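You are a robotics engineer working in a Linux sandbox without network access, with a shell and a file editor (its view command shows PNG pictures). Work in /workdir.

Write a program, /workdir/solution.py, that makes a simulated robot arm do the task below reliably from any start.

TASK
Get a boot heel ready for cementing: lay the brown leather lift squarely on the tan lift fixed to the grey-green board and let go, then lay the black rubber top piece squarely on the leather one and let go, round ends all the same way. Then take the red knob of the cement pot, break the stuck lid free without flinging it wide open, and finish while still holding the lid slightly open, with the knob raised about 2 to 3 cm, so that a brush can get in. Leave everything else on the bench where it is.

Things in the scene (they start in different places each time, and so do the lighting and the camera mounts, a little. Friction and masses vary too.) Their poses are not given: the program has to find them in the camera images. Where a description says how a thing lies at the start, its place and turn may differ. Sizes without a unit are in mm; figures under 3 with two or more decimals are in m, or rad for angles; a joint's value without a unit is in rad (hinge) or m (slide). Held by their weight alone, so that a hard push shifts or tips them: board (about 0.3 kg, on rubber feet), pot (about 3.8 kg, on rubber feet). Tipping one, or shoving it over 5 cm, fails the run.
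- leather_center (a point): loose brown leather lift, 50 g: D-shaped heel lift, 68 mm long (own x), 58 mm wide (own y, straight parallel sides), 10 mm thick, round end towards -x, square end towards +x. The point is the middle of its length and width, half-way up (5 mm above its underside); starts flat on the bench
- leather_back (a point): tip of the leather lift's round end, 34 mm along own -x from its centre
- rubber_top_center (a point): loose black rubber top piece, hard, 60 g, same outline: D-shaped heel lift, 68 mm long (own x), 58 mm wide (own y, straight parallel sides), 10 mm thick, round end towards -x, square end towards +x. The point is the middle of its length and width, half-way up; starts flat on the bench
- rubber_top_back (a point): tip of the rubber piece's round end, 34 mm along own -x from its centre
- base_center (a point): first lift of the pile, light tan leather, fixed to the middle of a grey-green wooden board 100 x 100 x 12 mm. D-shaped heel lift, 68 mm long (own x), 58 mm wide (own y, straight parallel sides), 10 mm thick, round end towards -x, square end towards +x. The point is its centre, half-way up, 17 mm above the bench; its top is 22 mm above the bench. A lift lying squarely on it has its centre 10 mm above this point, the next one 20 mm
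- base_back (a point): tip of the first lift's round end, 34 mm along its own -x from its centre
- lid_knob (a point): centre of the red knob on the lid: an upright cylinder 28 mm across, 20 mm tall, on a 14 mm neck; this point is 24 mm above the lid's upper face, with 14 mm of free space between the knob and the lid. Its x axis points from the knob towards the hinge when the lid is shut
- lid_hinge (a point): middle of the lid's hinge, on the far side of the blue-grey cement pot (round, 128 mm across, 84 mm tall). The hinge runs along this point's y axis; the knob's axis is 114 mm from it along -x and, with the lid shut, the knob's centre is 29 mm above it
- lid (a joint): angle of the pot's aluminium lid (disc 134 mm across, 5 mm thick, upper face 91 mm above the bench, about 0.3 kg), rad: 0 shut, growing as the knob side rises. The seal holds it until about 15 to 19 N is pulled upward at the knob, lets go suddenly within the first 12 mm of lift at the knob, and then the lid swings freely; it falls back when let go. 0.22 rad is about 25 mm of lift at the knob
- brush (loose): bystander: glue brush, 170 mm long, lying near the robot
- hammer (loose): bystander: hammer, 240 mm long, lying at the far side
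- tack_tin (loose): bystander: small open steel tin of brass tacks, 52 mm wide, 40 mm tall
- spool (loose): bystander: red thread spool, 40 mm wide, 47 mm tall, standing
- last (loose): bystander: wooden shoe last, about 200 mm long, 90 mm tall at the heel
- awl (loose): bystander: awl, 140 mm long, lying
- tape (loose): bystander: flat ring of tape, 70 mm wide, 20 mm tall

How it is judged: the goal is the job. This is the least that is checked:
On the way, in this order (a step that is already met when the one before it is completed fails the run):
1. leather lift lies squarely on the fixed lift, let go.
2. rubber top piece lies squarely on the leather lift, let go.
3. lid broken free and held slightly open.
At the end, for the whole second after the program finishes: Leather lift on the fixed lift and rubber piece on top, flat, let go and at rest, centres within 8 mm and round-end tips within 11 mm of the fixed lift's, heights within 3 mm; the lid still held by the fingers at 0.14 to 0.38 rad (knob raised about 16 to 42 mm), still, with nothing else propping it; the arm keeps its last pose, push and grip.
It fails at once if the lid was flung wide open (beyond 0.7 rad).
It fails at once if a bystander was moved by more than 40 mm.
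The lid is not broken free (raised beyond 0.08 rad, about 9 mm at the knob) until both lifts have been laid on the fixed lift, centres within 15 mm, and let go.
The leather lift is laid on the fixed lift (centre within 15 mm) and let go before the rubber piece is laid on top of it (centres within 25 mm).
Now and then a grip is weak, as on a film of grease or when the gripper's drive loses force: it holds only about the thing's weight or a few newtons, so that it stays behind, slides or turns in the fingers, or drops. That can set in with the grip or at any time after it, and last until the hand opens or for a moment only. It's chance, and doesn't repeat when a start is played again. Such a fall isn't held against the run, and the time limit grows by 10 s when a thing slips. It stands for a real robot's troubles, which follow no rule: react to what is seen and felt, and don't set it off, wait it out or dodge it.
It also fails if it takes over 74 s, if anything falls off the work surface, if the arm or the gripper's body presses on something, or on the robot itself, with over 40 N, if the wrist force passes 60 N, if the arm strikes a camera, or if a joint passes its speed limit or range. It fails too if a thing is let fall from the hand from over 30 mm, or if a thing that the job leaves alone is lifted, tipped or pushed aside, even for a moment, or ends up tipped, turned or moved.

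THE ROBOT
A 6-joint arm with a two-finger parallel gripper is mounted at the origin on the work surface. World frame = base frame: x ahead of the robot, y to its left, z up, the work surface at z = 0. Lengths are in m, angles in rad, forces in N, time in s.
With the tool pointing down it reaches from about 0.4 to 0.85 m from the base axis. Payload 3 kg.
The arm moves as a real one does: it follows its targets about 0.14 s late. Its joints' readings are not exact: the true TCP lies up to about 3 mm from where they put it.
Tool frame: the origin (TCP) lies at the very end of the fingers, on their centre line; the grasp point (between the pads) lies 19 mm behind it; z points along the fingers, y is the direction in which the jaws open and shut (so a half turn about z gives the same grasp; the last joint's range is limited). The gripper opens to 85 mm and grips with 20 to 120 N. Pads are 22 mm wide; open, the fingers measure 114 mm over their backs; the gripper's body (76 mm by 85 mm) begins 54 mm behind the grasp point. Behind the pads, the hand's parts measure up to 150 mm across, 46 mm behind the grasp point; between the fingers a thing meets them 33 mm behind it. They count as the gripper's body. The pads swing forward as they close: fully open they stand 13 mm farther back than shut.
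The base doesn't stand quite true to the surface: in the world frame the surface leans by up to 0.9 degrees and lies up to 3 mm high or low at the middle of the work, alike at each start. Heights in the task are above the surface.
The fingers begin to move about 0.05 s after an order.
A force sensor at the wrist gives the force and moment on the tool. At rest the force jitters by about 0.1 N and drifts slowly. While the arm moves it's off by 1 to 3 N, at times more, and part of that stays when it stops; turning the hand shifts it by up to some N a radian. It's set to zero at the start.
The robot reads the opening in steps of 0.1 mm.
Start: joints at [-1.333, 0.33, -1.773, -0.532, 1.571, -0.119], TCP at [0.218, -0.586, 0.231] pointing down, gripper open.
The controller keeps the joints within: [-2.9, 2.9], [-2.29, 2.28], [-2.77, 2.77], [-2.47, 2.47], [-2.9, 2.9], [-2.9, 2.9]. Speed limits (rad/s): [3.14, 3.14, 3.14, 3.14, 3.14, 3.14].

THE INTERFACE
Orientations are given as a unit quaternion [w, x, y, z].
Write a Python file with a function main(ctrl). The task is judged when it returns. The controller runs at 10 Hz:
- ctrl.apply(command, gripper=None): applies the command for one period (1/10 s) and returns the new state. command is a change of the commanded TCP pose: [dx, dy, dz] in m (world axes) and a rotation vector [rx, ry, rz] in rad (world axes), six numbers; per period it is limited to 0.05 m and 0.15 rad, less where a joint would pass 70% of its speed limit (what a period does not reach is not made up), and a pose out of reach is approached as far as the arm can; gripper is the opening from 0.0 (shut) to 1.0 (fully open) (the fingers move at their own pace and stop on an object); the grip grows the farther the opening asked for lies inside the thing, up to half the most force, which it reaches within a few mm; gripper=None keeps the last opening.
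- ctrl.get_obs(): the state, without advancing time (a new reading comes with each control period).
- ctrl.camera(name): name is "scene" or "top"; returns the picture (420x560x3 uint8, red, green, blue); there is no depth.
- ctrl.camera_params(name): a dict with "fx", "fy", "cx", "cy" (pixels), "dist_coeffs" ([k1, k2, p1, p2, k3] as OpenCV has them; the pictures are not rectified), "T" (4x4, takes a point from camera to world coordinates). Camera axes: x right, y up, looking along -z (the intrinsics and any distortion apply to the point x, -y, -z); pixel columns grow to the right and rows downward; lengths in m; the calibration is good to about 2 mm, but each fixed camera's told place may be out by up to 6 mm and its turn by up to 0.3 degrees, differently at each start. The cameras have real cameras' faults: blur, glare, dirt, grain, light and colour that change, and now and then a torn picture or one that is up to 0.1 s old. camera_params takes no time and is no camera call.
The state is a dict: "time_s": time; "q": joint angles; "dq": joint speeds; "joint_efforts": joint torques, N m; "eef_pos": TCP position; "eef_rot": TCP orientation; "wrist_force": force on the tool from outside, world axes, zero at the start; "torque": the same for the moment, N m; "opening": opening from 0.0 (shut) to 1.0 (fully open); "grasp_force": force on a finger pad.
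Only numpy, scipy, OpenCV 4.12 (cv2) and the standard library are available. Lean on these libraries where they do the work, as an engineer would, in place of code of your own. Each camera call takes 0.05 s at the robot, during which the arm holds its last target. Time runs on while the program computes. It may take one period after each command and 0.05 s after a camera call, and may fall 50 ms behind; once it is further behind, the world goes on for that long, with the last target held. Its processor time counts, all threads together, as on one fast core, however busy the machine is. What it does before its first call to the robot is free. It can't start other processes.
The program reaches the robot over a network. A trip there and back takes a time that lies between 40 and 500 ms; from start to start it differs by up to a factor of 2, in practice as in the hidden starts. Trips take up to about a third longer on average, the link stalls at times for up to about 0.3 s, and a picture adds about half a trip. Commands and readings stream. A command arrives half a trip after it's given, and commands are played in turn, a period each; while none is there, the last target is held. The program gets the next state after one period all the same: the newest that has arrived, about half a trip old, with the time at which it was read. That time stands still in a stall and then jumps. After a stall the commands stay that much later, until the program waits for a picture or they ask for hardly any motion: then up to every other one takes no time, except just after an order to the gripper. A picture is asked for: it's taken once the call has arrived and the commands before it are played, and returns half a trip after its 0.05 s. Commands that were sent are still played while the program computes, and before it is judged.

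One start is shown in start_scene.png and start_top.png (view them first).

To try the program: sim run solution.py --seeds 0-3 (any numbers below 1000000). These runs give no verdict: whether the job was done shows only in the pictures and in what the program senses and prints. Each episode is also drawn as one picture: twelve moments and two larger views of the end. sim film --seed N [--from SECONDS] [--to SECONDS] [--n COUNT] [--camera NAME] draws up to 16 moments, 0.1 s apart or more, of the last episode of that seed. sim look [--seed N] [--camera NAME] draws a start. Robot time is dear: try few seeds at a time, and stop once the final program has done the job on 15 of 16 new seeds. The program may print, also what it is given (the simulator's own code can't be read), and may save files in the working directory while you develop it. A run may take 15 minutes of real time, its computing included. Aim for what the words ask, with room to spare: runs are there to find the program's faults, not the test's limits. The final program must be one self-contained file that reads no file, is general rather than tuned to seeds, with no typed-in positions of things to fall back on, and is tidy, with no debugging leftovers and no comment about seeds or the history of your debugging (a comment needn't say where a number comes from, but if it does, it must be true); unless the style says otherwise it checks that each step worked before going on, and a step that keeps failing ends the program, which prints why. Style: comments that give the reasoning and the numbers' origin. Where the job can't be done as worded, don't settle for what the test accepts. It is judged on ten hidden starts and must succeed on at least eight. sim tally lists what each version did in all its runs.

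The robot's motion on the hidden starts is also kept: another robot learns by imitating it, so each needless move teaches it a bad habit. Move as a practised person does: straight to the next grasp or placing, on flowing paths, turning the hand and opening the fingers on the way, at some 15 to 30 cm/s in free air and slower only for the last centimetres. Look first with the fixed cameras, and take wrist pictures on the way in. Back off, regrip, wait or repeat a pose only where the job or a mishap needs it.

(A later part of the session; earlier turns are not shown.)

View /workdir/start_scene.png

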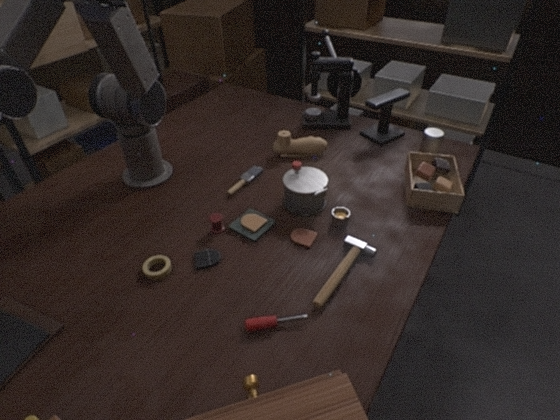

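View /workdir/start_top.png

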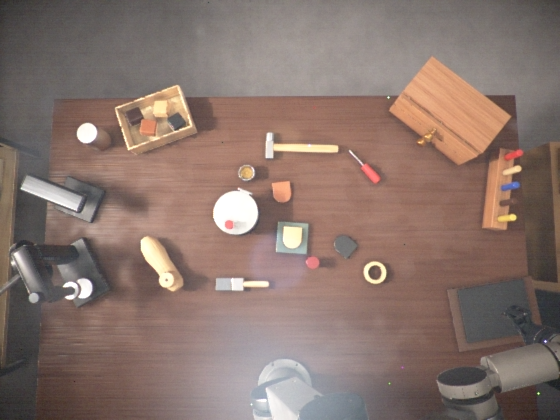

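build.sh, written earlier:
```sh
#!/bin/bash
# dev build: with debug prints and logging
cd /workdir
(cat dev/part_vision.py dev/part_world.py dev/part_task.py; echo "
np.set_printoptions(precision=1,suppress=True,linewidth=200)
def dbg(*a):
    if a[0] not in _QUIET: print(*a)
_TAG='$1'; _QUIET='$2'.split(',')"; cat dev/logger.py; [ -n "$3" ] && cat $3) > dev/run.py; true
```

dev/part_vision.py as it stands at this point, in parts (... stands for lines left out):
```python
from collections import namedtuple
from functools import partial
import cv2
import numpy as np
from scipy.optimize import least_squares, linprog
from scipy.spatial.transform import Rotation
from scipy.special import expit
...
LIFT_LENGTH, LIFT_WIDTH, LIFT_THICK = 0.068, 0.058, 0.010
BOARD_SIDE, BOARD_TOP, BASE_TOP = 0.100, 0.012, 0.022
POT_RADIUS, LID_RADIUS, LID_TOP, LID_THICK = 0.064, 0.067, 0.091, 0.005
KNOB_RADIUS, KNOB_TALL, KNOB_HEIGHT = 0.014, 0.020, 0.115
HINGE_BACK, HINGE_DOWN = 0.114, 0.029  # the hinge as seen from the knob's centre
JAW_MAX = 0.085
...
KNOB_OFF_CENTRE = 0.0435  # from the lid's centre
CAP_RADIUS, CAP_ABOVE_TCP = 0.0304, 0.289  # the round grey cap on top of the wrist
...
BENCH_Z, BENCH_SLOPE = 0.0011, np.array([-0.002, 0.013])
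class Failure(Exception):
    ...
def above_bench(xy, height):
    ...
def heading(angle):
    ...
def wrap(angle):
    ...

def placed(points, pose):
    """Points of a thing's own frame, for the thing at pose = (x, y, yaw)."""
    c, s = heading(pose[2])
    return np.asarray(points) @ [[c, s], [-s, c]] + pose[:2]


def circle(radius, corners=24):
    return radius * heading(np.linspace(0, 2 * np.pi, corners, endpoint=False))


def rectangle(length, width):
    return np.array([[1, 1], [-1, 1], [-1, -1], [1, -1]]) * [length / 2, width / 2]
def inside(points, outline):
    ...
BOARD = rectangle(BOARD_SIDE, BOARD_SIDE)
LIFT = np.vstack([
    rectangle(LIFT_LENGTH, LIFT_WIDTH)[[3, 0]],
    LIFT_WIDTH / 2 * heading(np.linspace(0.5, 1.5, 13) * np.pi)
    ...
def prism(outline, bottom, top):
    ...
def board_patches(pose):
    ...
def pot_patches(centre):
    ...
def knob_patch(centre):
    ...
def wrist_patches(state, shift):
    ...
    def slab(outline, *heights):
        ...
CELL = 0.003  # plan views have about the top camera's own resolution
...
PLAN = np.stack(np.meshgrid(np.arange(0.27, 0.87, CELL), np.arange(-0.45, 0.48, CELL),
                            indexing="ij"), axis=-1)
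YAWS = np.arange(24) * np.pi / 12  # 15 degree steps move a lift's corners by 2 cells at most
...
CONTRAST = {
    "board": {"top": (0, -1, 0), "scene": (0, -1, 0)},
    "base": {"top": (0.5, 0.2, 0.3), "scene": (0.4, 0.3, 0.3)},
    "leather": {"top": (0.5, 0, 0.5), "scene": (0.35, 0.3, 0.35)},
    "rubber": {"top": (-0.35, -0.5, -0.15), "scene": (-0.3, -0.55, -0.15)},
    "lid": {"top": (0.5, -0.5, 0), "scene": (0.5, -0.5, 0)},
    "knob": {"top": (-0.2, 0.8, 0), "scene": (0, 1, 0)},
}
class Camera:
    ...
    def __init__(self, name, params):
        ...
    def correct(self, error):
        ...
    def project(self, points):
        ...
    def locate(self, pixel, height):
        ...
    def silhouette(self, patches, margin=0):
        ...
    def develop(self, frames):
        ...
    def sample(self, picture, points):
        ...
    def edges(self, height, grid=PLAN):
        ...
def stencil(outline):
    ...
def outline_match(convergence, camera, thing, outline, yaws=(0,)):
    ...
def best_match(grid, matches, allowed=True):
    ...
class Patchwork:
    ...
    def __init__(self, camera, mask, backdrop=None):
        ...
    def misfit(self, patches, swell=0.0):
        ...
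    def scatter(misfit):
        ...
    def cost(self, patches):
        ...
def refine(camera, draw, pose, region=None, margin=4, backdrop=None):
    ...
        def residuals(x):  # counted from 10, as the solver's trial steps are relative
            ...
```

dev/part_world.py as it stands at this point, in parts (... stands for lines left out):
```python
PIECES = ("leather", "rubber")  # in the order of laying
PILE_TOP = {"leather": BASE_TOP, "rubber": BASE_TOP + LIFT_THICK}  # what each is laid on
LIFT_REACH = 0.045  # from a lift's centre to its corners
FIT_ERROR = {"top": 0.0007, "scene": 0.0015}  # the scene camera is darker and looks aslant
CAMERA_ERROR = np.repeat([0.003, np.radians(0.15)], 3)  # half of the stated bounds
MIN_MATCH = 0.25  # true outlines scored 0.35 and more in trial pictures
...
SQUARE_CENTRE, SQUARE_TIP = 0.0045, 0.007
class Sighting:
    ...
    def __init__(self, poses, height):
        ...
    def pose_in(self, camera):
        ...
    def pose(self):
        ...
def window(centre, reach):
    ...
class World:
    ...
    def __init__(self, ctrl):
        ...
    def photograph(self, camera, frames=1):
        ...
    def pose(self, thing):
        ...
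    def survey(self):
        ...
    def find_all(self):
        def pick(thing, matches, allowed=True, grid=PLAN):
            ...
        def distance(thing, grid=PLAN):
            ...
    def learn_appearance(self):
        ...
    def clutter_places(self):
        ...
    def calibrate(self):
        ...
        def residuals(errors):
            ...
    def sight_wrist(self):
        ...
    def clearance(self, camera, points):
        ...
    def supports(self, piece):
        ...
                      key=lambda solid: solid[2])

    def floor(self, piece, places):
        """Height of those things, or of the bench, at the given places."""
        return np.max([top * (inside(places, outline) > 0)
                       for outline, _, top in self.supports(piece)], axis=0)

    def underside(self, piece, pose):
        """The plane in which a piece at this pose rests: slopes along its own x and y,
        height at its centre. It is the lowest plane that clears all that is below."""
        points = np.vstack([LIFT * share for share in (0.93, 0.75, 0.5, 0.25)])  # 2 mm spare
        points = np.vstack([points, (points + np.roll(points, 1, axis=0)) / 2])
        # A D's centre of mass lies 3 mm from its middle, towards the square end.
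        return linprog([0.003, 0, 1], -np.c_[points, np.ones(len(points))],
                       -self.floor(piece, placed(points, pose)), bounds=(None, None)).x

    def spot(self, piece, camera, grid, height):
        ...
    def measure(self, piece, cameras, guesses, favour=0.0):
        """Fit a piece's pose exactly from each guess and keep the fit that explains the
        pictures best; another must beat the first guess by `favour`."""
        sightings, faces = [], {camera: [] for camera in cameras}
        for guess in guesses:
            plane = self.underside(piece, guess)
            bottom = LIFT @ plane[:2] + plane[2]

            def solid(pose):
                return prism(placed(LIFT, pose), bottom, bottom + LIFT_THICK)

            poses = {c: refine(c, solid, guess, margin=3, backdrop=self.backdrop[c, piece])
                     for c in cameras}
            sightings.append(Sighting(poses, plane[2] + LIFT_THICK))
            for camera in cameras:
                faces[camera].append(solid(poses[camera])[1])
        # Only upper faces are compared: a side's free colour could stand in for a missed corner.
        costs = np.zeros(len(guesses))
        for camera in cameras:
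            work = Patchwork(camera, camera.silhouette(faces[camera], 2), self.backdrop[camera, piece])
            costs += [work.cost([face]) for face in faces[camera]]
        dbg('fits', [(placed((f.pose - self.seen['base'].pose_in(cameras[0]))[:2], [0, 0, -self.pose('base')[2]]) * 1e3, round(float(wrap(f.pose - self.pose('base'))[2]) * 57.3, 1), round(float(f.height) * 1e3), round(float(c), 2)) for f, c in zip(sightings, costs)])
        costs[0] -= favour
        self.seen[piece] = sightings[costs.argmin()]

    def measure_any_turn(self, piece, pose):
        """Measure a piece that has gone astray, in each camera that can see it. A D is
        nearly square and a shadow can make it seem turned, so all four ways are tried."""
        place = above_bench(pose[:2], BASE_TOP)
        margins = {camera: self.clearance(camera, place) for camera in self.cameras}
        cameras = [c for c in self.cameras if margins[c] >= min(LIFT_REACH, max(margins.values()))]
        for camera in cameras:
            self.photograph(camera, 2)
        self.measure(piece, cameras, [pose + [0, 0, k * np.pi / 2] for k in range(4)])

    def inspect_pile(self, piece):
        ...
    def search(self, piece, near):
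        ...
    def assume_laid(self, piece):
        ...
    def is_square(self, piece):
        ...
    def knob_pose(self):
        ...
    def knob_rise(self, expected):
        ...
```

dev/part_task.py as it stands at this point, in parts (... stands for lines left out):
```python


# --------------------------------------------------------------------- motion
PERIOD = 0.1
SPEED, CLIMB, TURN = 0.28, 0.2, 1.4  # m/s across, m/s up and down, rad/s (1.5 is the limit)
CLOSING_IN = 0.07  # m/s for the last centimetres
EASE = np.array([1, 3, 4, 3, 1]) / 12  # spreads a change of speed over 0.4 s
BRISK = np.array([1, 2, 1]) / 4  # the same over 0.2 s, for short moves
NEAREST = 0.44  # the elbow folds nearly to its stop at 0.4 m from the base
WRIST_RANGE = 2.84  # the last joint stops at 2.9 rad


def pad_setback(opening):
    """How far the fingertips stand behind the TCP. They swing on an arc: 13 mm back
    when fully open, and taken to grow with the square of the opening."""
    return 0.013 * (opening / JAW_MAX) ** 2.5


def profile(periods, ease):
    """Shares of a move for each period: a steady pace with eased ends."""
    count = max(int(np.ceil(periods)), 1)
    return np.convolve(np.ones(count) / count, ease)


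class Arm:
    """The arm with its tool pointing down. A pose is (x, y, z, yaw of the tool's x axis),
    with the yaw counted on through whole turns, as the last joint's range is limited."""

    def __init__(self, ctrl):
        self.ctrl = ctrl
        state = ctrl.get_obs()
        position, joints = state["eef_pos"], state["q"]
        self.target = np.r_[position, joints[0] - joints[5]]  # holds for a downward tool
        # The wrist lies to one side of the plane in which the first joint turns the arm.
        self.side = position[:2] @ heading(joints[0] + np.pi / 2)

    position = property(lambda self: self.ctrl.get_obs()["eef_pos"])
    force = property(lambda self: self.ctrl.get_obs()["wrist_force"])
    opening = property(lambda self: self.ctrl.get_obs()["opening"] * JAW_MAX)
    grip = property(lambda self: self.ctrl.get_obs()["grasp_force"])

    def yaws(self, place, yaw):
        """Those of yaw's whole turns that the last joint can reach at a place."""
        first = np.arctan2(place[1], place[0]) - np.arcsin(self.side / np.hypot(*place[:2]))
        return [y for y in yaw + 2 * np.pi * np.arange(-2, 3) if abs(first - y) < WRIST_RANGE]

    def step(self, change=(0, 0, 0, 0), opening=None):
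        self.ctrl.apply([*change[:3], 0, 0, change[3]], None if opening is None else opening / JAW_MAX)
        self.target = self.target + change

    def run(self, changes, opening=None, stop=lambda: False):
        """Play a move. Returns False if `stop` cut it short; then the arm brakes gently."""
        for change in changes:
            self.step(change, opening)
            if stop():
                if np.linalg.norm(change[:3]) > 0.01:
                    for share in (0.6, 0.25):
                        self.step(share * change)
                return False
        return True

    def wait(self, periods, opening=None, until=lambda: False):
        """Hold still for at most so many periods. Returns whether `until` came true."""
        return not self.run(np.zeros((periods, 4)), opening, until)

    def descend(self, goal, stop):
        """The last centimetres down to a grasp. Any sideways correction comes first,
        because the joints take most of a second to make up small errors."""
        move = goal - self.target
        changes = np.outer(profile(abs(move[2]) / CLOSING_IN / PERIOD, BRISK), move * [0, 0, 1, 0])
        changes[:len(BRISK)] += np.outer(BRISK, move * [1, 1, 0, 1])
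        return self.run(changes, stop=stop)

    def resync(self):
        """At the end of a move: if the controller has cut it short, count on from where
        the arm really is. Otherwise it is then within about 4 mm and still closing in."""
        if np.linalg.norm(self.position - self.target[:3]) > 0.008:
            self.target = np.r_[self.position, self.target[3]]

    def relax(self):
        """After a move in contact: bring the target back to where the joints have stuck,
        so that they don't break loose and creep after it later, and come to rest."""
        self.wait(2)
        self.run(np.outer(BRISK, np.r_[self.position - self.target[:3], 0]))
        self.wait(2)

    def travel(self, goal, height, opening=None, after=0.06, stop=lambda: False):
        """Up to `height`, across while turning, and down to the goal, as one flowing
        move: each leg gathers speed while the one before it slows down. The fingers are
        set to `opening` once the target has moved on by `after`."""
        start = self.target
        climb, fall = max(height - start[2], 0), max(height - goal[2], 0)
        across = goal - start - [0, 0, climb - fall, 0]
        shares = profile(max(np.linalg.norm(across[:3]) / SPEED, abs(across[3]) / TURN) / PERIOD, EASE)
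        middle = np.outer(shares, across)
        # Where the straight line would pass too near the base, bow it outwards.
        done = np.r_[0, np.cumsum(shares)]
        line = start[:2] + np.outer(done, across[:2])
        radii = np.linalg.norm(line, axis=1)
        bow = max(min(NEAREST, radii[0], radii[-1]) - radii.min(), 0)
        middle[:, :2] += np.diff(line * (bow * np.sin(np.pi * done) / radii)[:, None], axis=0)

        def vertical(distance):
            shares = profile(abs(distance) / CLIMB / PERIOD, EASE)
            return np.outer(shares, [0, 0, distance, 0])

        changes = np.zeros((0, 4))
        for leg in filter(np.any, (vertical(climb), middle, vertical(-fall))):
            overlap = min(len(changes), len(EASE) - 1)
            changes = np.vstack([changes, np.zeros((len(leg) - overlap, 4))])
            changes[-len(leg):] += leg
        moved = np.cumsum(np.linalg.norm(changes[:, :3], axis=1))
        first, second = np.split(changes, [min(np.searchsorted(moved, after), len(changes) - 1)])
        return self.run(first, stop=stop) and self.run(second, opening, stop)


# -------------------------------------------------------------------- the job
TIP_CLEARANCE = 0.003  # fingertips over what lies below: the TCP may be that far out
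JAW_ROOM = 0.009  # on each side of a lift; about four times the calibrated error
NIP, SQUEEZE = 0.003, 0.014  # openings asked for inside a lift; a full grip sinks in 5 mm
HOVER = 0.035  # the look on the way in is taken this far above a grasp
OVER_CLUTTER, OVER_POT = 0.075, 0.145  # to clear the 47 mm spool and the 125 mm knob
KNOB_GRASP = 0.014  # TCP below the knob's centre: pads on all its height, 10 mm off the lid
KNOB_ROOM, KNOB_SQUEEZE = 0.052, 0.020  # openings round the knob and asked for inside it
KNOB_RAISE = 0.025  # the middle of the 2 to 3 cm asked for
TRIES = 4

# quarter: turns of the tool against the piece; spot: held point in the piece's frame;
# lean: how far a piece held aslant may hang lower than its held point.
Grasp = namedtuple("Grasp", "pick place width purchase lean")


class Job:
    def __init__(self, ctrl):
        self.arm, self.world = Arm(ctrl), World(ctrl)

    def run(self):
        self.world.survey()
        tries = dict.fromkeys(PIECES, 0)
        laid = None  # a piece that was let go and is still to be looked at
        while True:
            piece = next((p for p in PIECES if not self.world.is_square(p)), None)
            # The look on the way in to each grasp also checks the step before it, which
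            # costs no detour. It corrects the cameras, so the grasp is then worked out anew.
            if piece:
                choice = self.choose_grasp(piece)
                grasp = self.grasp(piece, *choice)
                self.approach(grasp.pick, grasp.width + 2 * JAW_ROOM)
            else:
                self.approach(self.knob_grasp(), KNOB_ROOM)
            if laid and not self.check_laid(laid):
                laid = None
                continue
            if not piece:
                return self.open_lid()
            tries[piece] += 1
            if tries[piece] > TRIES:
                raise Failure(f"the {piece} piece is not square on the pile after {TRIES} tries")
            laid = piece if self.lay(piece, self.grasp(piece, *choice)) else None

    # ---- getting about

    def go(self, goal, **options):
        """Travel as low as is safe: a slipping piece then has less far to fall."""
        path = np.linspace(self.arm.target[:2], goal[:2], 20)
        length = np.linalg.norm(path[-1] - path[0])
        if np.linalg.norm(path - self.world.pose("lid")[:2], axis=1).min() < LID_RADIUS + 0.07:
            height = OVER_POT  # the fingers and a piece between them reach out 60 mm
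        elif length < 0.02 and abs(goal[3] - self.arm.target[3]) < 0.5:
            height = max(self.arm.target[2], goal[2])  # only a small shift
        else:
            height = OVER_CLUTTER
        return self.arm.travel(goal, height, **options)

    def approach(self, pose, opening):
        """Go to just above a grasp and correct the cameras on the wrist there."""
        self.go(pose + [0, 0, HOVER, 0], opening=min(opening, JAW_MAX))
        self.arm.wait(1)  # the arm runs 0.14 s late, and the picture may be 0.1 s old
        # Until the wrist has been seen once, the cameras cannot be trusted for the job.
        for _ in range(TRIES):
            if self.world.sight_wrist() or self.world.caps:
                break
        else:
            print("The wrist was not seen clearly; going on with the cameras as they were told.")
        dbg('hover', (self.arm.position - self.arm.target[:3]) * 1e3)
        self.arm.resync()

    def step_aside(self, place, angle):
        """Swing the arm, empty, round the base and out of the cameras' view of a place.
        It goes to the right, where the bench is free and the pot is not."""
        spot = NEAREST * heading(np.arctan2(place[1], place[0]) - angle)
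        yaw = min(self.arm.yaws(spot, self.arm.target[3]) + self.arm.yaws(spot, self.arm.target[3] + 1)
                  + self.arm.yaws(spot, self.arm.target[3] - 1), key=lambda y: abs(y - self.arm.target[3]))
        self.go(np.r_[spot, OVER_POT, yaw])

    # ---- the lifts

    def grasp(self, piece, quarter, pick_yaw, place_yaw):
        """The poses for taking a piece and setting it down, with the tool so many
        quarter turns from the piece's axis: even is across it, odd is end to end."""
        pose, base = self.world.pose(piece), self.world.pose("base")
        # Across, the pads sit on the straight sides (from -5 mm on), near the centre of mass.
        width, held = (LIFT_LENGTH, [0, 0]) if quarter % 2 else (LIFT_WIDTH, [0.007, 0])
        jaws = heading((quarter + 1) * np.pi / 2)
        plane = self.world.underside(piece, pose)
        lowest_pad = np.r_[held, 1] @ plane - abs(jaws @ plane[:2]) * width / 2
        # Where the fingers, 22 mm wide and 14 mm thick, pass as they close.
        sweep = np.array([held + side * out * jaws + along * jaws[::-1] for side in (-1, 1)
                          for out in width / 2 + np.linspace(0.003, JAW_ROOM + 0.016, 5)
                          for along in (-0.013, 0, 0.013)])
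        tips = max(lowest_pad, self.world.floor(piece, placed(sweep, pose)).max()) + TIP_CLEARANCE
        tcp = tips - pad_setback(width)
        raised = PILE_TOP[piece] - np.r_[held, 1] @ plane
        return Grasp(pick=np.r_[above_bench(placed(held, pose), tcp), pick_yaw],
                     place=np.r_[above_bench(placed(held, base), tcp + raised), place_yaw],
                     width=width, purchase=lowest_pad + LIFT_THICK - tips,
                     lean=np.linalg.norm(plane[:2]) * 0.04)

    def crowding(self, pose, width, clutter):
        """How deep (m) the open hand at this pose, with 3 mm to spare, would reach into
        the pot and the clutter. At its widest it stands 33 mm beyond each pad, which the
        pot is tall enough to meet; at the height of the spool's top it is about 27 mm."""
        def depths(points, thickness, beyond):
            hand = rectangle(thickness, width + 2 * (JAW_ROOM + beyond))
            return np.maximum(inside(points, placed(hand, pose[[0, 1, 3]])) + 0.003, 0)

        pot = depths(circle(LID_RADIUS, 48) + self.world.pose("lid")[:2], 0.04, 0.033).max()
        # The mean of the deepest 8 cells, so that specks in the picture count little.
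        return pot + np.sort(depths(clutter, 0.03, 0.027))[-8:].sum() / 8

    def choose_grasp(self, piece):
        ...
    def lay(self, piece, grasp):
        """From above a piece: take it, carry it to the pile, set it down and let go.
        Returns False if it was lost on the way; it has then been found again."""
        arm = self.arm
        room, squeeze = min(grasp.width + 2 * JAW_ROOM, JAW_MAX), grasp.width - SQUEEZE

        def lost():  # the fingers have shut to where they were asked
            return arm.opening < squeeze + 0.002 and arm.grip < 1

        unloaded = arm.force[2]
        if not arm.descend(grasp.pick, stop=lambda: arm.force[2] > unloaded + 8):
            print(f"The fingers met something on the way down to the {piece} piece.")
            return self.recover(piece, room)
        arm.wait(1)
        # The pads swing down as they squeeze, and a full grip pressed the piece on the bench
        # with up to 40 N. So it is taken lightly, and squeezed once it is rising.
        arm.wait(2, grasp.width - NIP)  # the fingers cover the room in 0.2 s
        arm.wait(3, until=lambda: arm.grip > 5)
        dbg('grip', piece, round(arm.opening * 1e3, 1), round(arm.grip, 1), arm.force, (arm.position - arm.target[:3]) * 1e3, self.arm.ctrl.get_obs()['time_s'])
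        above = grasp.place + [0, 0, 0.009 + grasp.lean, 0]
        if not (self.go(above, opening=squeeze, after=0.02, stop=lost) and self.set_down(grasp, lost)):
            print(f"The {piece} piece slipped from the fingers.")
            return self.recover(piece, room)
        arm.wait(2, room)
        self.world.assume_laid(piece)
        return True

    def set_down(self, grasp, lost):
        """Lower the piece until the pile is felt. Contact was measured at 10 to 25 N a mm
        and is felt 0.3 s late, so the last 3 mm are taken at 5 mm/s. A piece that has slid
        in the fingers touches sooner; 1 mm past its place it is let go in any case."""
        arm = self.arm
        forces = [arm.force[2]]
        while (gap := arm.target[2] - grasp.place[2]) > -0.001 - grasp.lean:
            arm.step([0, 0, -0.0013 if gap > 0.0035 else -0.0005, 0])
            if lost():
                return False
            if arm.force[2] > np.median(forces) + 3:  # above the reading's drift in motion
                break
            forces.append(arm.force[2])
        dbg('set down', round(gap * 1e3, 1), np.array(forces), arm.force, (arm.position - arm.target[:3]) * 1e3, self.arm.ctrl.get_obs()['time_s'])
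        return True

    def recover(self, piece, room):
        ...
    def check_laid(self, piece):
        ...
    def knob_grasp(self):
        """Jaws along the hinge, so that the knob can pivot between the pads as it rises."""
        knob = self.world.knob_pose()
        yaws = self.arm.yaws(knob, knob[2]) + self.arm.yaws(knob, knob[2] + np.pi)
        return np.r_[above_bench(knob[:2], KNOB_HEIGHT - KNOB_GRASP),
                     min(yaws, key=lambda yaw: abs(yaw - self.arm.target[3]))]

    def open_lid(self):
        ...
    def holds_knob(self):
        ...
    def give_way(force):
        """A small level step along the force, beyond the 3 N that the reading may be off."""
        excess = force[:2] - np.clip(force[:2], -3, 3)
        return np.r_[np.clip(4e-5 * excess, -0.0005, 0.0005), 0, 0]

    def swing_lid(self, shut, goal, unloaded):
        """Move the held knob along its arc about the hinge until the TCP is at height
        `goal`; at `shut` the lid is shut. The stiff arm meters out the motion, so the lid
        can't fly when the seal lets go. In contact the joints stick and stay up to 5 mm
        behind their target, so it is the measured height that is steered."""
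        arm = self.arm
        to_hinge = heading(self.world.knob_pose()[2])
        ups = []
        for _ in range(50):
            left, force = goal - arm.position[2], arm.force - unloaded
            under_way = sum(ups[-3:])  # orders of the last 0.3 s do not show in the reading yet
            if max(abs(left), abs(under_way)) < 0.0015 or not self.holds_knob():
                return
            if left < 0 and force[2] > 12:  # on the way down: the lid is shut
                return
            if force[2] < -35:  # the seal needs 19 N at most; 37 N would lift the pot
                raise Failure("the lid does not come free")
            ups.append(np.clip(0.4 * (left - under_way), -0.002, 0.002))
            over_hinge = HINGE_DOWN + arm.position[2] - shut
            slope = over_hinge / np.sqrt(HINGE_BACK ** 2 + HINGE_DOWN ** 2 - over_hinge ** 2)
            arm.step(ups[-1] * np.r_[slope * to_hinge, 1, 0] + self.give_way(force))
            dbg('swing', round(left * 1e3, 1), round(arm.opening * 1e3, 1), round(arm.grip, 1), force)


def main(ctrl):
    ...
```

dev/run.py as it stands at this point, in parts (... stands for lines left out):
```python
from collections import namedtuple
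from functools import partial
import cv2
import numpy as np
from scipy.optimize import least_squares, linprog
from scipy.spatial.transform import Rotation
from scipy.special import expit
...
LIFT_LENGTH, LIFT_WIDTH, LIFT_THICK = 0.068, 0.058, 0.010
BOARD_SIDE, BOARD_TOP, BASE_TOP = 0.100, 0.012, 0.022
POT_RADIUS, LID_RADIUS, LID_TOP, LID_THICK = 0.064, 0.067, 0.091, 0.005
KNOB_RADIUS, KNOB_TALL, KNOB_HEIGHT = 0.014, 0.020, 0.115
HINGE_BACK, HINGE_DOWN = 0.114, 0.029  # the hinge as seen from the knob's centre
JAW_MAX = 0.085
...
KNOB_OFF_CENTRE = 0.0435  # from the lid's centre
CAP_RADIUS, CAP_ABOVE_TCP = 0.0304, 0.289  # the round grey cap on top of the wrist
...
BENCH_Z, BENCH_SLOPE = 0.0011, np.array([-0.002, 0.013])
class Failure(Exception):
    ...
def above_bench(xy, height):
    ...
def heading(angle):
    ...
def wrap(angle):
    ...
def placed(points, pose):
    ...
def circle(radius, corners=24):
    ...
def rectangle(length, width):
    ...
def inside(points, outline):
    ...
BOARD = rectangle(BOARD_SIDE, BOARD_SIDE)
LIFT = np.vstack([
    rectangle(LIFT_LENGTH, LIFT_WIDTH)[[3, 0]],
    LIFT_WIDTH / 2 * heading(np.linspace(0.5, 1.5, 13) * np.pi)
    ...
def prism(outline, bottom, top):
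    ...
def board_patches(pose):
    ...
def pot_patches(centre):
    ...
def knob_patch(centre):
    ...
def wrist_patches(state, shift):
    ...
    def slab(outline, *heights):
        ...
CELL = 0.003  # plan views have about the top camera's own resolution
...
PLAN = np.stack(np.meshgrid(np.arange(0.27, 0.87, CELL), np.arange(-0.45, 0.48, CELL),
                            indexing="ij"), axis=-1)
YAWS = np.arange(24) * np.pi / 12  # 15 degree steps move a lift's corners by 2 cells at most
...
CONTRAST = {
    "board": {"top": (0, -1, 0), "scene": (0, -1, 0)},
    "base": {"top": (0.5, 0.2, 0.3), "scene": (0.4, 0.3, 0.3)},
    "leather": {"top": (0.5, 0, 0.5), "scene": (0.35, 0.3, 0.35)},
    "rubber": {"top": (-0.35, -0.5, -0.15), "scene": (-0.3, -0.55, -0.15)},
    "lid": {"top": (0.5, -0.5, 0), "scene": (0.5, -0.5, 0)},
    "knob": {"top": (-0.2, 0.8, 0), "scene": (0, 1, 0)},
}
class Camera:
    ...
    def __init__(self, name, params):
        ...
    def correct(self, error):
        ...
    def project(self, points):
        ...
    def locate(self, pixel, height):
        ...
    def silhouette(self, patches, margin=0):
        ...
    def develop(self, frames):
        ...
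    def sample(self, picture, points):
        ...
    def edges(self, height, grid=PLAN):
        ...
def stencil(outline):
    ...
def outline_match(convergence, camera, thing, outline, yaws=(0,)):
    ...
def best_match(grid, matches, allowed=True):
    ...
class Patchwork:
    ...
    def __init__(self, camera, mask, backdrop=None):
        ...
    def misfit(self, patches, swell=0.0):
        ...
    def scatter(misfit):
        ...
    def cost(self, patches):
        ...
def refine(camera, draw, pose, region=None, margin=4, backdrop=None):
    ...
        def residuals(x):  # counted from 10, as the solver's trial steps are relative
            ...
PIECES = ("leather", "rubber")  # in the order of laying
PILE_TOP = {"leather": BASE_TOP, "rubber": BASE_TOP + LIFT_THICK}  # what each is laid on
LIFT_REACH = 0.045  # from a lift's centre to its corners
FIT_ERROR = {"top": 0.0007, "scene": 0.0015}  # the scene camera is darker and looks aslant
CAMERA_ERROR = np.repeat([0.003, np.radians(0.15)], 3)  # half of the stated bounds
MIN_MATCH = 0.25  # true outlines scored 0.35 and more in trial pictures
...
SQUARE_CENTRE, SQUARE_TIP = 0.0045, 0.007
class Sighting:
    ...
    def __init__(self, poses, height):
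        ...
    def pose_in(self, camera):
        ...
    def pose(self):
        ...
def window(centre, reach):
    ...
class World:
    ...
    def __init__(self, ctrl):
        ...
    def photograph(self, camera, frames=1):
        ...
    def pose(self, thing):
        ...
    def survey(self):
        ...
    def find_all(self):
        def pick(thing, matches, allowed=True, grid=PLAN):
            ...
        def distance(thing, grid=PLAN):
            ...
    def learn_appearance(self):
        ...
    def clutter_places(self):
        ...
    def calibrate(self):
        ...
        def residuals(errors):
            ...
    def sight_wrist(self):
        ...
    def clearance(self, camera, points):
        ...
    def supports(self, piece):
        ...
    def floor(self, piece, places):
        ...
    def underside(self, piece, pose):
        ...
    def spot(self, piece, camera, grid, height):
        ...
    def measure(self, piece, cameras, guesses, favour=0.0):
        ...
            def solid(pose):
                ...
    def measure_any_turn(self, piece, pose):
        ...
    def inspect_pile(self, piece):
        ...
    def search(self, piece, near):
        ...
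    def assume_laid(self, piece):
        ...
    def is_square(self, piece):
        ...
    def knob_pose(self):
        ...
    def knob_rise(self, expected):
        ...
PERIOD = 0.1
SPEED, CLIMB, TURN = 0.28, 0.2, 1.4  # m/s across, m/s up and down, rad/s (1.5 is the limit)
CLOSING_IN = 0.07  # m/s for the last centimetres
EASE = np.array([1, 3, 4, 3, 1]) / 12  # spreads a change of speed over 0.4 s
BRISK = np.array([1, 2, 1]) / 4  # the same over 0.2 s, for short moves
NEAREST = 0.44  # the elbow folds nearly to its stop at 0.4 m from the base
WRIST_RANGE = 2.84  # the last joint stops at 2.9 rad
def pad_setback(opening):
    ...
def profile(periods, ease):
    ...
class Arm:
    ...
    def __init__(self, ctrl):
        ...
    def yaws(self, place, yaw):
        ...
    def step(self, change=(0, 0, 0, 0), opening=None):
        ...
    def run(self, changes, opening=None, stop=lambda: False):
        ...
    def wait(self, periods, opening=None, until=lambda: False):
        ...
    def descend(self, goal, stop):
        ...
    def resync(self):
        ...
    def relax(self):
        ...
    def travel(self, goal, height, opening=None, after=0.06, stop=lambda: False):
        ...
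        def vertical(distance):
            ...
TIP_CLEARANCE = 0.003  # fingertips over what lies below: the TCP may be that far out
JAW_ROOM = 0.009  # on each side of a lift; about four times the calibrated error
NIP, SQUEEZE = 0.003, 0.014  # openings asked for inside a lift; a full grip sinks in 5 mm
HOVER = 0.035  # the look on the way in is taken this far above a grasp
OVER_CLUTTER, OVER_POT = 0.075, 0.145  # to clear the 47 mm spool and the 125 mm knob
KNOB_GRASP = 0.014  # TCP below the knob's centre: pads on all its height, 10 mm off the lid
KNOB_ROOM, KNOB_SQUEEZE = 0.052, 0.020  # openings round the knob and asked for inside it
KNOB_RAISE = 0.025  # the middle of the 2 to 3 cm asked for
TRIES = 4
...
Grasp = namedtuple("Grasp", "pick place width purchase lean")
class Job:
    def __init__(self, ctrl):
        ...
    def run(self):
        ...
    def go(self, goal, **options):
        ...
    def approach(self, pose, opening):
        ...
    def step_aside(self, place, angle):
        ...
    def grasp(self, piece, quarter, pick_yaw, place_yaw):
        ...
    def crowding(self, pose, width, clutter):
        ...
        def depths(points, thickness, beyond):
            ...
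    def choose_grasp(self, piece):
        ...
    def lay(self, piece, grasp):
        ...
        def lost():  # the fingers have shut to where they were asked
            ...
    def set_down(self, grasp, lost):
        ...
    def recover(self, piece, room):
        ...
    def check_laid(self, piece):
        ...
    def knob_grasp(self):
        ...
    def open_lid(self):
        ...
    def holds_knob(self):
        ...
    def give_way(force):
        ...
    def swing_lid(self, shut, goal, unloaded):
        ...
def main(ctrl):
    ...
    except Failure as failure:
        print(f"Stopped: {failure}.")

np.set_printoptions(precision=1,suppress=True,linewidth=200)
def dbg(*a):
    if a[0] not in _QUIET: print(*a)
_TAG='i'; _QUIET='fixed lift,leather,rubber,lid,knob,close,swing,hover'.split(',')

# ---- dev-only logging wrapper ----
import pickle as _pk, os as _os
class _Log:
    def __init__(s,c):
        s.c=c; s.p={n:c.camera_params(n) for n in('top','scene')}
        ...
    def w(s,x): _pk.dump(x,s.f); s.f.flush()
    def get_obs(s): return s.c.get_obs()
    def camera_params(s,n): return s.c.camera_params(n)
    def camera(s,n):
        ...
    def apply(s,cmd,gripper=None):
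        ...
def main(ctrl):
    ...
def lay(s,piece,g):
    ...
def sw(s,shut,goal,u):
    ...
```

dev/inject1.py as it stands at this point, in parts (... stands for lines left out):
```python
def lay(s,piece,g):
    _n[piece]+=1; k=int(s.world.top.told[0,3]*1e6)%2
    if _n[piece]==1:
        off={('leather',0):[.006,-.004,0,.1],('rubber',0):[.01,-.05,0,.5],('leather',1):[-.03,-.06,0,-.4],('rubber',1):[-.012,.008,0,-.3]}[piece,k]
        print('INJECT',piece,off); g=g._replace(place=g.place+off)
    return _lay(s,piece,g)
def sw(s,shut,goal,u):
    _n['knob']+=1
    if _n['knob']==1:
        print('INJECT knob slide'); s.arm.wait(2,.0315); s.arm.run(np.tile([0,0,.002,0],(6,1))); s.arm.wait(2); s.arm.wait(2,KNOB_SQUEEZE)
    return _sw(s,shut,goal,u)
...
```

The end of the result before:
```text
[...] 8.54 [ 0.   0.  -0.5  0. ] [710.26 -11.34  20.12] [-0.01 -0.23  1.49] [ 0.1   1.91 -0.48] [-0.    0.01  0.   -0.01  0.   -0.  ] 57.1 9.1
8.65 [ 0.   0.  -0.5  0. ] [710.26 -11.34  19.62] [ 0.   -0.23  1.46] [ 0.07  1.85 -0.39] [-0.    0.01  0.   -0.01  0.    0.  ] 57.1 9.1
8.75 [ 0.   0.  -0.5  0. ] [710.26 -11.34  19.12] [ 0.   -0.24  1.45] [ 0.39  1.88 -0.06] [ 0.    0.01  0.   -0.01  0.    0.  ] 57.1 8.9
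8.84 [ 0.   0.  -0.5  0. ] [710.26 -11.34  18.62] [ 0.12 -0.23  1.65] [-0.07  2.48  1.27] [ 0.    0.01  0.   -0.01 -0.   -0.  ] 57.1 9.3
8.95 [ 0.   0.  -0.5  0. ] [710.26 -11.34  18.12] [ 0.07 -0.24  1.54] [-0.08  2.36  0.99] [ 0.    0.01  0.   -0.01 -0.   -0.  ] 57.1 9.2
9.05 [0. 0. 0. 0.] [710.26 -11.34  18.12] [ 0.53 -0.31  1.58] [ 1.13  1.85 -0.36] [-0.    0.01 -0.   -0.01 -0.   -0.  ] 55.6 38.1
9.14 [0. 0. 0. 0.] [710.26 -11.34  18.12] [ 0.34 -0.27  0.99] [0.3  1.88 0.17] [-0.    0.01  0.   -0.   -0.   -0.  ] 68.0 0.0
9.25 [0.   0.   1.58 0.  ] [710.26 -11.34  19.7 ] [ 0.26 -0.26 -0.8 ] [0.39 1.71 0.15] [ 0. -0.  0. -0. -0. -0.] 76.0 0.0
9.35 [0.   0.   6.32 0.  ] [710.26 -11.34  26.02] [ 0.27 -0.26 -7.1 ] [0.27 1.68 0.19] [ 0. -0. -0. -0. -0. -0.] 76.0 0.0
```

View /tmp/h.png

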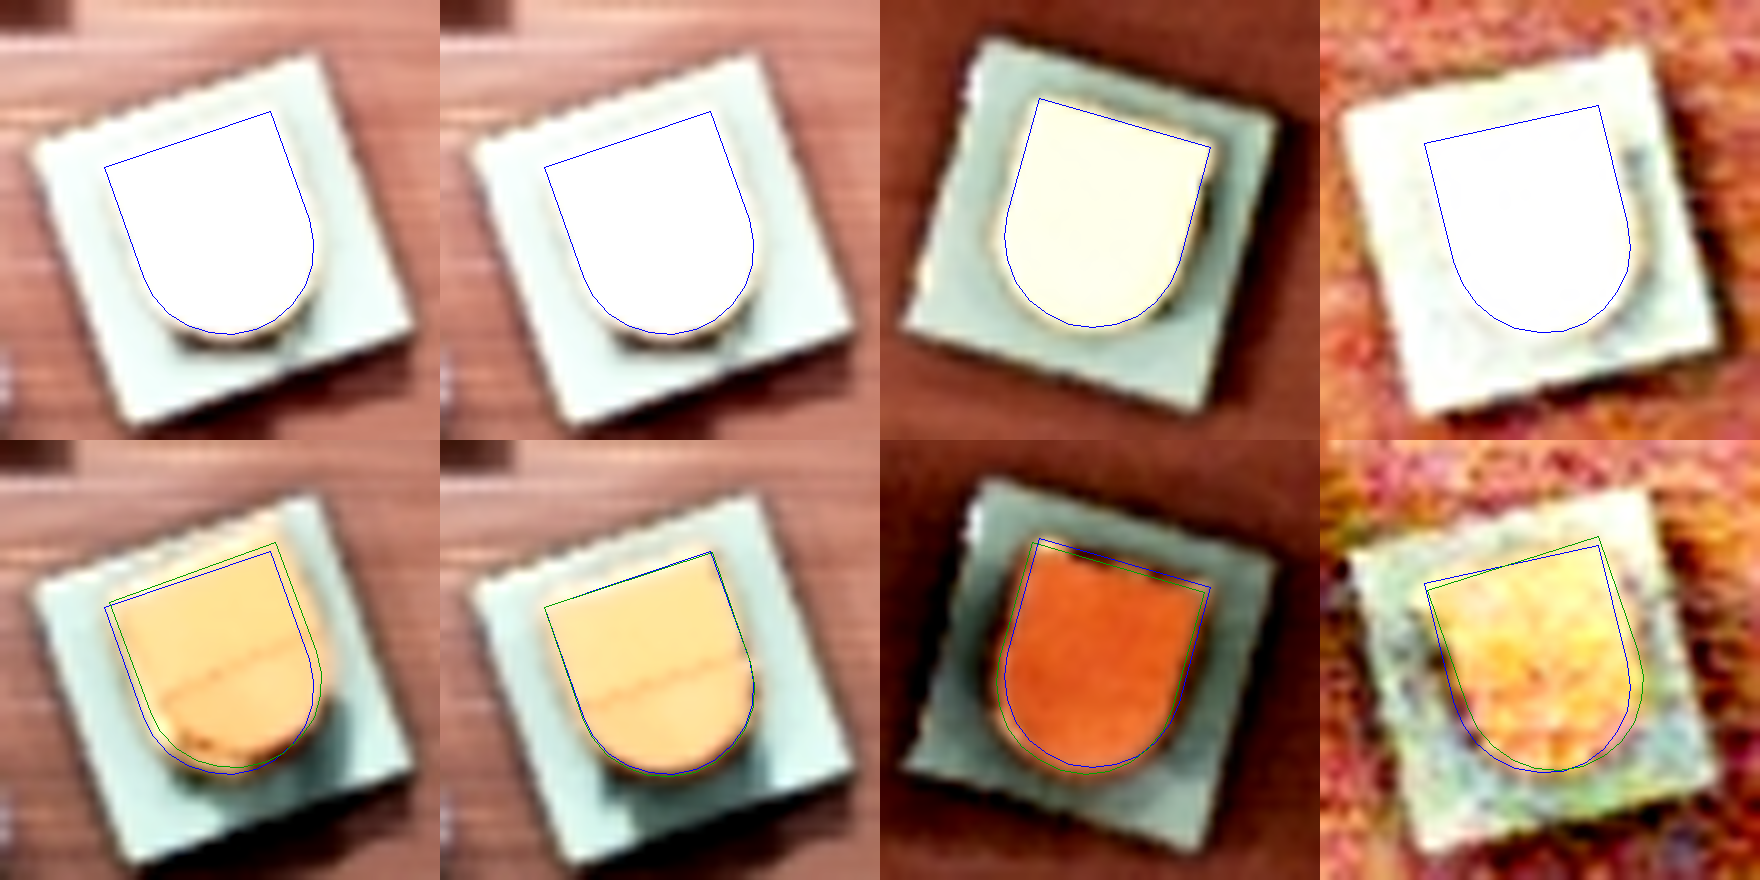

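```bash
cd /workdir; python3 - <<'E'
p='/workdir/dev/part_vision.py'; s=open(p).read()
s=s.replace('''def circle(radius''','''def tilted(tilt):
    """The rotation about a level axis that is given by its rotation vector's x and y."""
    return Rotation.from_rotvec([*tilt, 0])


def in_space(points, up, pose, rest):
    """World points for a lift's own points, `up` above its underside. The lift lies at
    pose = (x, y, yaw) with rest = (tilt, height of its underside's centre)."""
    flat = placed(points, [0, 0, pose[2]])
    return (tilted(rest[0]).apply(np.insert(flat, 2, up, axis=-1)) + above_bench(pose[:2], rest[1]))


def circle(radius''',1)
open(p,'w').write(s)

p='/workdir/dev/part_world.py'; s=open(p).read()
a=s.index("    def underside("); b=s.index("    def spot(")
s=s[:a]+'''    def rest(self, piece, pose):
        """(tilt, height) of the underside of a piece at this pose. It settles in the plane
        that clears all below it and leaves its centre of mass lowest."""
        points = np.vstack([LIFT * share for share in (0.93, 0.75, 0.5, 0.25)])  # 2 mm spare
        points = np.vstack([points, (points + np.roll(points, 1, axis=0)) / 2])
        # A D's centre of mass lies 3 mm from its middle, towards the square end.
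        *slope, height = linprog([0.003, 0, 1], -np.c_[points, np.ones(len(points))],
                                 -self.floor(piece, placed(points, pose)), bounds=(None, None)).x
        return np.arctan(placed(slope, [0, 0, pose[2] - np.pi / 2])), height

'''+s[b:]
s=s.replace('''            plane = self.underside(piece, guess)
            bottom = LIFT @ plane[:2] + plane[2]

            def solid(pose):
                return prism(placed(LIFT, pose), bottom, bottom + LIFT_THICK)
''','''            rest = self.rest(piece, guess)

            def solid(pose):
                face = in_space(LIFT, LIFT_THICK, pose, rest)
                return [np.vstack([in_space(LIFT, 0, pose, rest), face]), face]
''').replace("Sighting(poses, plane[2] + LIFT_THICK)","Sighting(poses, rest[1] + LIFT_THICK)")
s=s.replace('''        self.measure(piece, cameras, [pose + [0, 0, k * np.pi / 2] for k in range(4)])
''','''        self.measure(piece, cameras, [pose + [0, 0, k * np.pi / 2] for k in range(4)])
        self.measure(piece, cameras, [self.pose(piece)])  # again, now that its tilt is known
''')
open(p,'w').write(s)

p='/workdir/dev/part_task.py'; s=open(p).read()
s=s.replace('''    """The arm with its tool pointing down. A pose is (x, y, z, yaw of the tool's x axis),
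    with the yaw counted on through whole turns, as the last joint's range is limited."""''','''    """The arm with its tool pointing down. A pose is (x, y, z, yaw, tilt x, tilt y). The
    yaw, that of the tool's x axis, is counted on through whole turns, as the last joint's
    range is limited. The tilt is zero except for a piece that has fallen and leans."""''')
s=s.replace("np.r_[position, joints[0] - joints[5]]  # holds","np.r_[position, joints[0] - joints[5], 0, 0]  # holds")
s=s.replace('''    def step(self, change=(0, 0, 0, 0), opening=None):
        self.ctrl.apply([*change[:3], 0, 0, change[3]], None if opening is None else opening / JAW_MAX)
        self.target = self.target + change
''','''    def step(self, change, opening=None):
        goal = self.target + change
        turn = tilted(goal[4:]) * Rotation.from_euler("z", change[3]) * tilted(self.target[4:]).inv()
        self.ctrl.apply(np.r_[change[:3], turn.as_rotvec()],
                        None if opening is None else opening / JAW_MAX)
        self.target = goal
''')
s=s.replace("np.zeros((periods, 4))","np.zeros((periods, 6))").replace("np.zeros((0, 4))","np.zeros((0, 6))").replace("overlap, 4))","overlap, 6))")
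s=s.replace('''        changes = np.outer(profile(abs(move[2]) / CLOSING_IN / PERIOD, BRISK), move * [0, 0, 1, 0])
        changes[:len(BRISK)] += np.outer(BRISK, move * [1, 1, 0, 1])
''','''        depth = move @ backwards(goal)
        changes = np.outer(profile(abs(depth) / CLOSING_IN / PERIOD, BRISK), depth * backwards(goal))
        changes[:len(BRISK)] += np.outer(BRISK, move - depth * backwards(goal))
''')
s=s.replace('''def profile(''','''def shift(x=0.0, y=0.0, z=0.0):
    """A change of pose without a turn."""
    return np.array([x, y, z, 0, 0, 0])


def backwards(pose):
    """The change of pose that draws the tool back by 1 along its own axis."""
    return shift(*tilted(pose[4:]).apply([0, 0, 1]))


def profile(''',1)
s=s.replace("self.target = np.r_[self.position, self.target[3]]","self.target = np.r_[self.position, self.target[3:]]")
s=s.replace("np.r_[self.position - self.target[:3], 0]","shift(*(self.position - self.target[:3]))")
s=s.replace("goal - start - [0, 0, climb - fall, 0]","goal - start - shift(z=climb - fall)")
s=s.replace('''        shares = profile(max(np.linalg.norm(across[:3]) / SPEED, abs(across[3]) / TURN) / PERIOD, EASE)
''','''        seconds = max(np.linalg.norm(across[:3]) / SPEED,
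                      abs(across[3]) / TURN + np.linalg.norm(across[4:]) / TILT)
        shares = profile(seconds / PERIOD, EASE)
''').replace("[0, 0, distance, 0]","shift(z=distance)")
s=s.replace("CLOSING_IN = 0.07","TILT, MAX_TILT = 0.4, 0.4  # rad/s and rad; tilting swings the whole forearm\nCLOSING_IN = 0.07")
a=s.index("# quarter: turns"); b=s.index("class Job")
s=s[:a]+'''# Tool poses for taking and setting down, the width held, and how much of the piece's
# edge the pads cover.
Grasp = namedtuple("Grasp", "pick place width purchase")


'''+s[b:]
s=s.replace("height = max(self.arm.target[2], goal[2])  # only a small shift","height = max(self.arm.target[2], goal[2]) + 0.005  # only a small shift")
s=s.replace("pose + [0, 0, HOVER, 0]","pose + HOVER * backwards(pose)")
s=s.replace('''        self.arm.wait(1)  # the arm runs''','''        if np.linalg.norm(pose[4:]) > 0.05:
            return  # the wrist is a marker only when upright
        self.arm.wait(1)  # the arm runs''')
a=s.index("        spot = NEAREST * heading"); b=s.index("    # ---- the lifts")
s=s[:a]+'''        spot = NEAREST * heading(np.arctan2(place[1], place[0]) - angle)
        middle = self.arm.first_joint(spot)
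        yaw = np.clip(self.arm.target[3], middle - WRIST_RANGE, middle + WRIST_RANGE)
        self.go(np.r_[spot, OVER_POT, yaw, 0, 0])
        self.arm.wait(1)

'''+s[b:]
s=s.replace('''    def yaws(self, place, yaw):
        """Those of yaw's whole turns that the last joint can reach at a place."""
        first = np.arctan2(place[1], place[0]) - np.arcsin(self.side / np.hypot(*place[:2]))
        return [y for y in yaw + 2 * np.pi * np.arange(-2, 3) if abs(first - y) < WRIST_RANGE]
''','''    def first_joint(self, place):
        return np.arctan2(place[1], place[0]) - np.arcsin(self.side / np.hypot(*place[:2]))

    def yaws(self, place, yaw):
        """Those of yaw's whole turns that the last joint can reach at a place."""
        turns = yaw + 2 * np.pi * np.arange(-2, 3)
        return list(turns[np.abs(self.first_joint(place) - turns) < WRIST_RANGE])
''')
a=s.index("        jaws = heading((quarter"); b=s.index("    def crowding")
s=s[:a]+'''        rest = self.world.rest(piece, pose)
        # The fingertips, 22 mm wide and 14 mm thick, must clear what they pass as they close.
        jaws, along = heading(np.array([quarter + 1, quarter]) * np.pi / 2)
        sweep = in_space([held + side * out * jaws + edge * along for side in (-1, 1)
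                          for out in width / 2 + np.linspace(0.003, JAW_ROOM + 0.015, 5)
                          for edge in (-0.012, 0, 0.012)], 0, pose, rest)
        below = self.world.floor(piece, sweep[:, :2]) + above_bench(pose[:2], 0)[2]
        tips = max((below - sweep[:, 2]).max(), 0) + TIP_CLEARANCE
        tcp = tips - pad_setback(width)
        tilt = rest[0] * MAX_TILT / max(np.linalg.norm(rest[0]), MAX_TILT)
        return Grasp(pick=np.r_[in_space(held, tcp, pose, rest), pick_yaw, tilt],
                     place=np.r_[above_bench(placed(held, base), PILE_TOP[piece] + tcp), place_yaw, 0, 0],
                     width=width, purchase=LIFT_THICK - tips)

'''+s[b:]
s=s.replace("grasp.place + [0, 0, 0.009 + grasp.lean, 0]","grasp.place + shift(z=0.009)").replace("> -0.001 - grasp.lean","> -0.001")
s=s.replace("arm.step([0, 0, -0.0013 if gap > 0.0035 else -0.0005, 0])","arm.step(shift(z=-0.0013 if gap > 0.0035 else -0.0005))")
s=s.replace("key=lambda yaw: abs(yaw - self.arm.target[3]))]","key=lambda yaw: abs(yaw - self.arm.target[3])), 0, 0]")
s=s.replace("np.r_[np.clip(4e-5 * excess, -0.0005, 0.0005), 0, 0]","shift(*np.clip(4e-5 * excess, -0.0005, 0.0005))").replace("np.r_[slope * to_hinge, 1, 0]","shift(*slope * to_hinge, 1)")
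open(p,'w').write(s)
E
sed -i 's/g.place+off)/g.place+np.r_[off,0,0])/; s/\[0,0,.002,0\]/[0,0,.002,0,0,0]/' dev/inject1.py
sed -i 's/^def sw(s,shut,goal,u):/def sw(s,shut,goal,u):\n    if int(s.world.top.told[0,3]*1e6)%2==0: return _sw(s,shut,goal,u)/' dev/inject1.py
dev/build.sh j "fixed lift,leather,rubber,lid,knob,close,swing,hover" dev/inject1.py; sim run dev/run.py --seeds 0,1
```

```text
seed 0: ran (52.97 s, 2.93 s of it while the program computed)
  peaks (forces smoothed over 0.04 s; joint_speed as a share of its limit): {'wrist_N': 24.29, 'joint_speed': 0.52}
  printed:
    log /workdir/log/j_35183
    options [(4.0, 0), (6.8, 3), (7.9, 1)]
    cap [ 1.1 -2.2] 0.78
    INJECT leather [-0.03, -0.06, 0, -0.4]
    grip leather 55.7 34.2 [-1.3 -3.2  4. ] [ 0.5 -0.4  1. ] 6.1583
    set down -1.0 [-0.5 -0.9 -0.3 -0.5 -0.1 -0.3 -0.3 -0.5 -0.4 -0.3 -0.3 -0.3 -0.4] [-0.8  0.1 -0.4] [ 0.  -0.3  1.7] 10.4583
    options [(2.4, 0), (5.4, 1), (9.5, 3)]
    cap [2.7 0.5] 0.91
    spot leather top 0.57 [ 555. -267.  315.]
    fits [(array([-5.6,  1.2]), 3.5, 32, -16.33), (array([-10.2, -62.2]), -24.8, 20, -21.02)]
    fits [(array([ -9.8, -63.1]), -24.7, 19, -38.92), (array([ -9.3, -65.6]), 66.1, 19, -35.16), (array([ -4.9, -63.8]), 158.4, 18, -35.4), (array([ -6.4, -59.6]), -111.9, 19, -34.78)]
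    fits [(array([ -9.8, -63.1]), -24.7, 19, -40.61)]
    The leather piece is not square; laying it again.
    options [(4.4, 3), (6.4, 1), (13.1, 0)]
    grip leather 65.6 26.4 [-1.8 -2.3  6.6] [ 0.1 -1.   1. ] 17.5667
    set down 2.5 [-0.7 -1.1 -0.4 -0.7 -0.1 -0.6] [-0.1  2.1  5.1] [-1.5  0.7  1.3] 20.1667
    options [(1.5, 0), (6.2, 1), (10.3, 3)]
    cap [ 1.1 -0.1] 0.81
    spot leather top 0.82 [ 585. -216.  345.]
    fits [(array([-2.5,  0.9]), 0.4, 32, -22.63), (array([-2.6,  1.1]), 0.4, 32, -22.6)]
    INJECT rubber [-0.012, 0.008, 0, -0.3]
    grip rubber 56.0 46.2 [-6.3  0.5 15. ] [-0.5 -0.2  0.8] 24.0583
    set down -0.5 [ 0.1 -1.  -0.9 -1.2 -0.7 -0.8 -0.7 -0.8 -0.8 -0.7 -0.8 -0.8] [-2.6  1.   3.7] [ 0.1 -0.4  2.8] 27.4583
    cap [-0.7  3.6] 0.76
    spot rubber top 0.73 [ 570. -210.  330.]
    fits [(array([-6.1,  2.3]), -2.7, 42, -18.23), (array([-15.6,   3.5]), -17.0, 42, -19.43)]
    fits [(array([-15.1,   2.8]), -16.7, 42, -39.71), (array([-13. ,  -1.3]), 78.1, 42, -38.86), (array([-12. ,   2.7]), 150.0, 42, -38.09), (array([-11.5,   5. ]), -106.9, 42, -39.01)]
    fits [(array([-14.9,   2.6]), -16.3, 42, -40.14)]
    The rubber piece is not square; laying it again.
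    options [(0.7, 0), (4.8, 1), (5.9, 3)]
    cap [-0.4 -1.2] 1.7
    grip rubber 56.0 49.2 [-5.1  1.7 11.5] [-0.6 -0.3  0.4] 35.9583
    set down -0.5 [-0.5 -0.6 -0.8 -0.3 -0.4 -0.8 -0.5 -0.7 -0.5 -0.4 -0.4 -0.4] [-3.3  0.4  3.5] [ 0.1 -0.3  1.8] 38.05
    cap [0.  1.1] 0.83
    spot rubber top 0.75 [ 588. -219.  345.]
    fits [(array([-0.1,  0.1]), 0.5, 42, -19.79), (array([ 0.5, -0.9]), 1.9, 42, -19.85)]
    INJECT knob slide
    lidfit 14.533587176374068 1.28 1.32
    raised 14.533587176374068 25.38294247816103 24.952576112412185 [-8.6  1.1 -2.7] 46.0417
    The knob slipped in the fingers; taking it again.
    lidfit 24.179203061806664 0.0 1.92
    raised 24.33334337889964 24.3303105456911 25.86826697892272 [ 4.  -6.6 -9.4] 51.6417
    Done: both lifts lie on the pile and the lid is held ajar.
seed 1: ran (47.34 s, 3.19 s of it while the program computed)
  peaks (forces smoothed over 0.04 s; joint_speed as a share of its limit): {'wrist_N': 18.58, 'joint_speed': 0.47}
  printed:
    log /workdir/log/j_17678
    options [(1.1, 0), (1.7, 2), (4.5, 3), (6.2, 1)]
    cap [-0.4  3. ] 1.03
    INJECT leather [0.006, -0.004, 0, 0.1]
    grip leather 55.6 32.7 [-1.   1.9  6.7] [ 0.5 -0.3  1.1] 5.8583
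    set down 0.5 [-0.7  0.  -0.6 -0.3 -0.3 -0.2 -0.5 -0.5 -0.5  1.9] [-3.9  2.2  7.3] [ 0.4 -0.3  2. ] 8.6583
    options [(2.2, 0), (4.5, 2), (5.1, 1), (7.3, 3)]
    cap [ 2.8 -0.5] 0.85
    spot leather top 0.76 [696. -12.  15.]
    fits [(array([ 0.1, -2.4]), 0.9, 32, -19.74), (array([-0.3, -2.5]), 1.0, 32, -19.74)]
    INJECT rubber [0.01, -0.05, 0, 0.5]
    grip rubber 56.0 47.8 [-8.3 -0.1 16.5] [-0.2 -0.3  0.8] 12.55
    set down -1.0 [-0.8 -1.1 -1.1 -0.6 -0.5 -0.8 -0.9 -0.9 -0.7 -0.7 -0.7 -0.6 -0.2] [-0.4  2.  -0.2] [ 0.  -0.3  1.7] 16.25
    cap [ 0.4 -0.5] 1.14
    spot rubber top 0.44 [705. -60. 195.]
    fits [(array([-1.5, -0.3]), 2.1, 42, -15.78), (array([ -3.6, -50.7]), 177.2, 28, -16.62)]
    fits [(array([ -3.1, -51.1]), 179.4, 28, -36.44), (array([ -3.4, -51. ]), -111.8, 29, -36.51), (array([ -6.7, -53.1]), 21.1, 28, -36.5), (array([ -5.1, -54. ]), 90.3, 28, -35.49)]
    fits [(array([ -1.9, -51.5]), -119.7, 31, -37.09)]
    The rubber piece is not square; laying it again.
    options [(2.6, 0), (4.2, 2), (16.9, 1)]
    grip rubber 55.1 4.4 [-2.  -1.5  3.6] [ 0.2 -0.6  0.8] 24.9333
    The rubber piece slipped from the fingers.
    spot rubber top 0.48 [717. -60. 195.]
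    fits [(array([  4.1, -51.6]), -169.8, 27, -36.62), (array([  2.3, -52.3]), -128.3, 28, -36.51), (array([ -0.5, -53.4]), 22.5, 27, -37.64), (array([  4.8, -54.6]), 107.5, 28, -36.14)]
    fits [(array([ -2.9, -53.4]), 21.9, 27, -37.83)]
    options [(15.7, 3), (18.0, 1), (25.4, 2), (26.7, 0)]
    grip rubber 65.4 14.2 [-1.8 -1.3  5.2] [ 0.3 -0.5  1. ] 32.5
    The rubber piece slipped from the fingers.
    spot rubber top 0.5 [705. -63. 195.]
    fits [(array([-11.3, -53.7]), 173.2, 27, -36.56), (array([ -9.2, -52.5]), -87.8, 28, -35.77), (array([-13.5, -55.2]), 15.7, 26, -36.21), (array([-12.6, -55.7]), 80.7, 28, -35.42)]
    fits [(array([-11.2, -53.6]), 174.3, 27, -37.44)]
    options [(6.7, 1), (8.1, 3), (25.9, 2), (26.8, 0)]
    grip rubber 65.0 0.6 [ 0.7 -0.3  0.5] [ 0.2 -0.3  0.8] 39.85
    The rubber piece slipped from the fingers.
    spot rubber top 0.51 [705. -66. 195.]
    fits [(array([-12.5, -56.1]), 166.5, 26, -36.78), (array([-12. , -54.4]), -72.8, 27, -36.14), (array([-16.4, -57.7]), 17.0, 26, -36.58), (array([-14.3, -58. ]), 79.8, 26, -35.74)]
    fits [(array([-12.1, -55.8]), 168.4, 26, -37.44)]
    options [(6.5, 1), (8.2, 3), (25.4, 2), (25.9, 0)]
    Stopped: the rubber piece is not square on the pile after 4 tries.
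seed 0 drawn, picture: /workdir/pics/film_48_0.png
seed 1 drawn, picture: /workdir/pics/film_48_1.png
2 run
```

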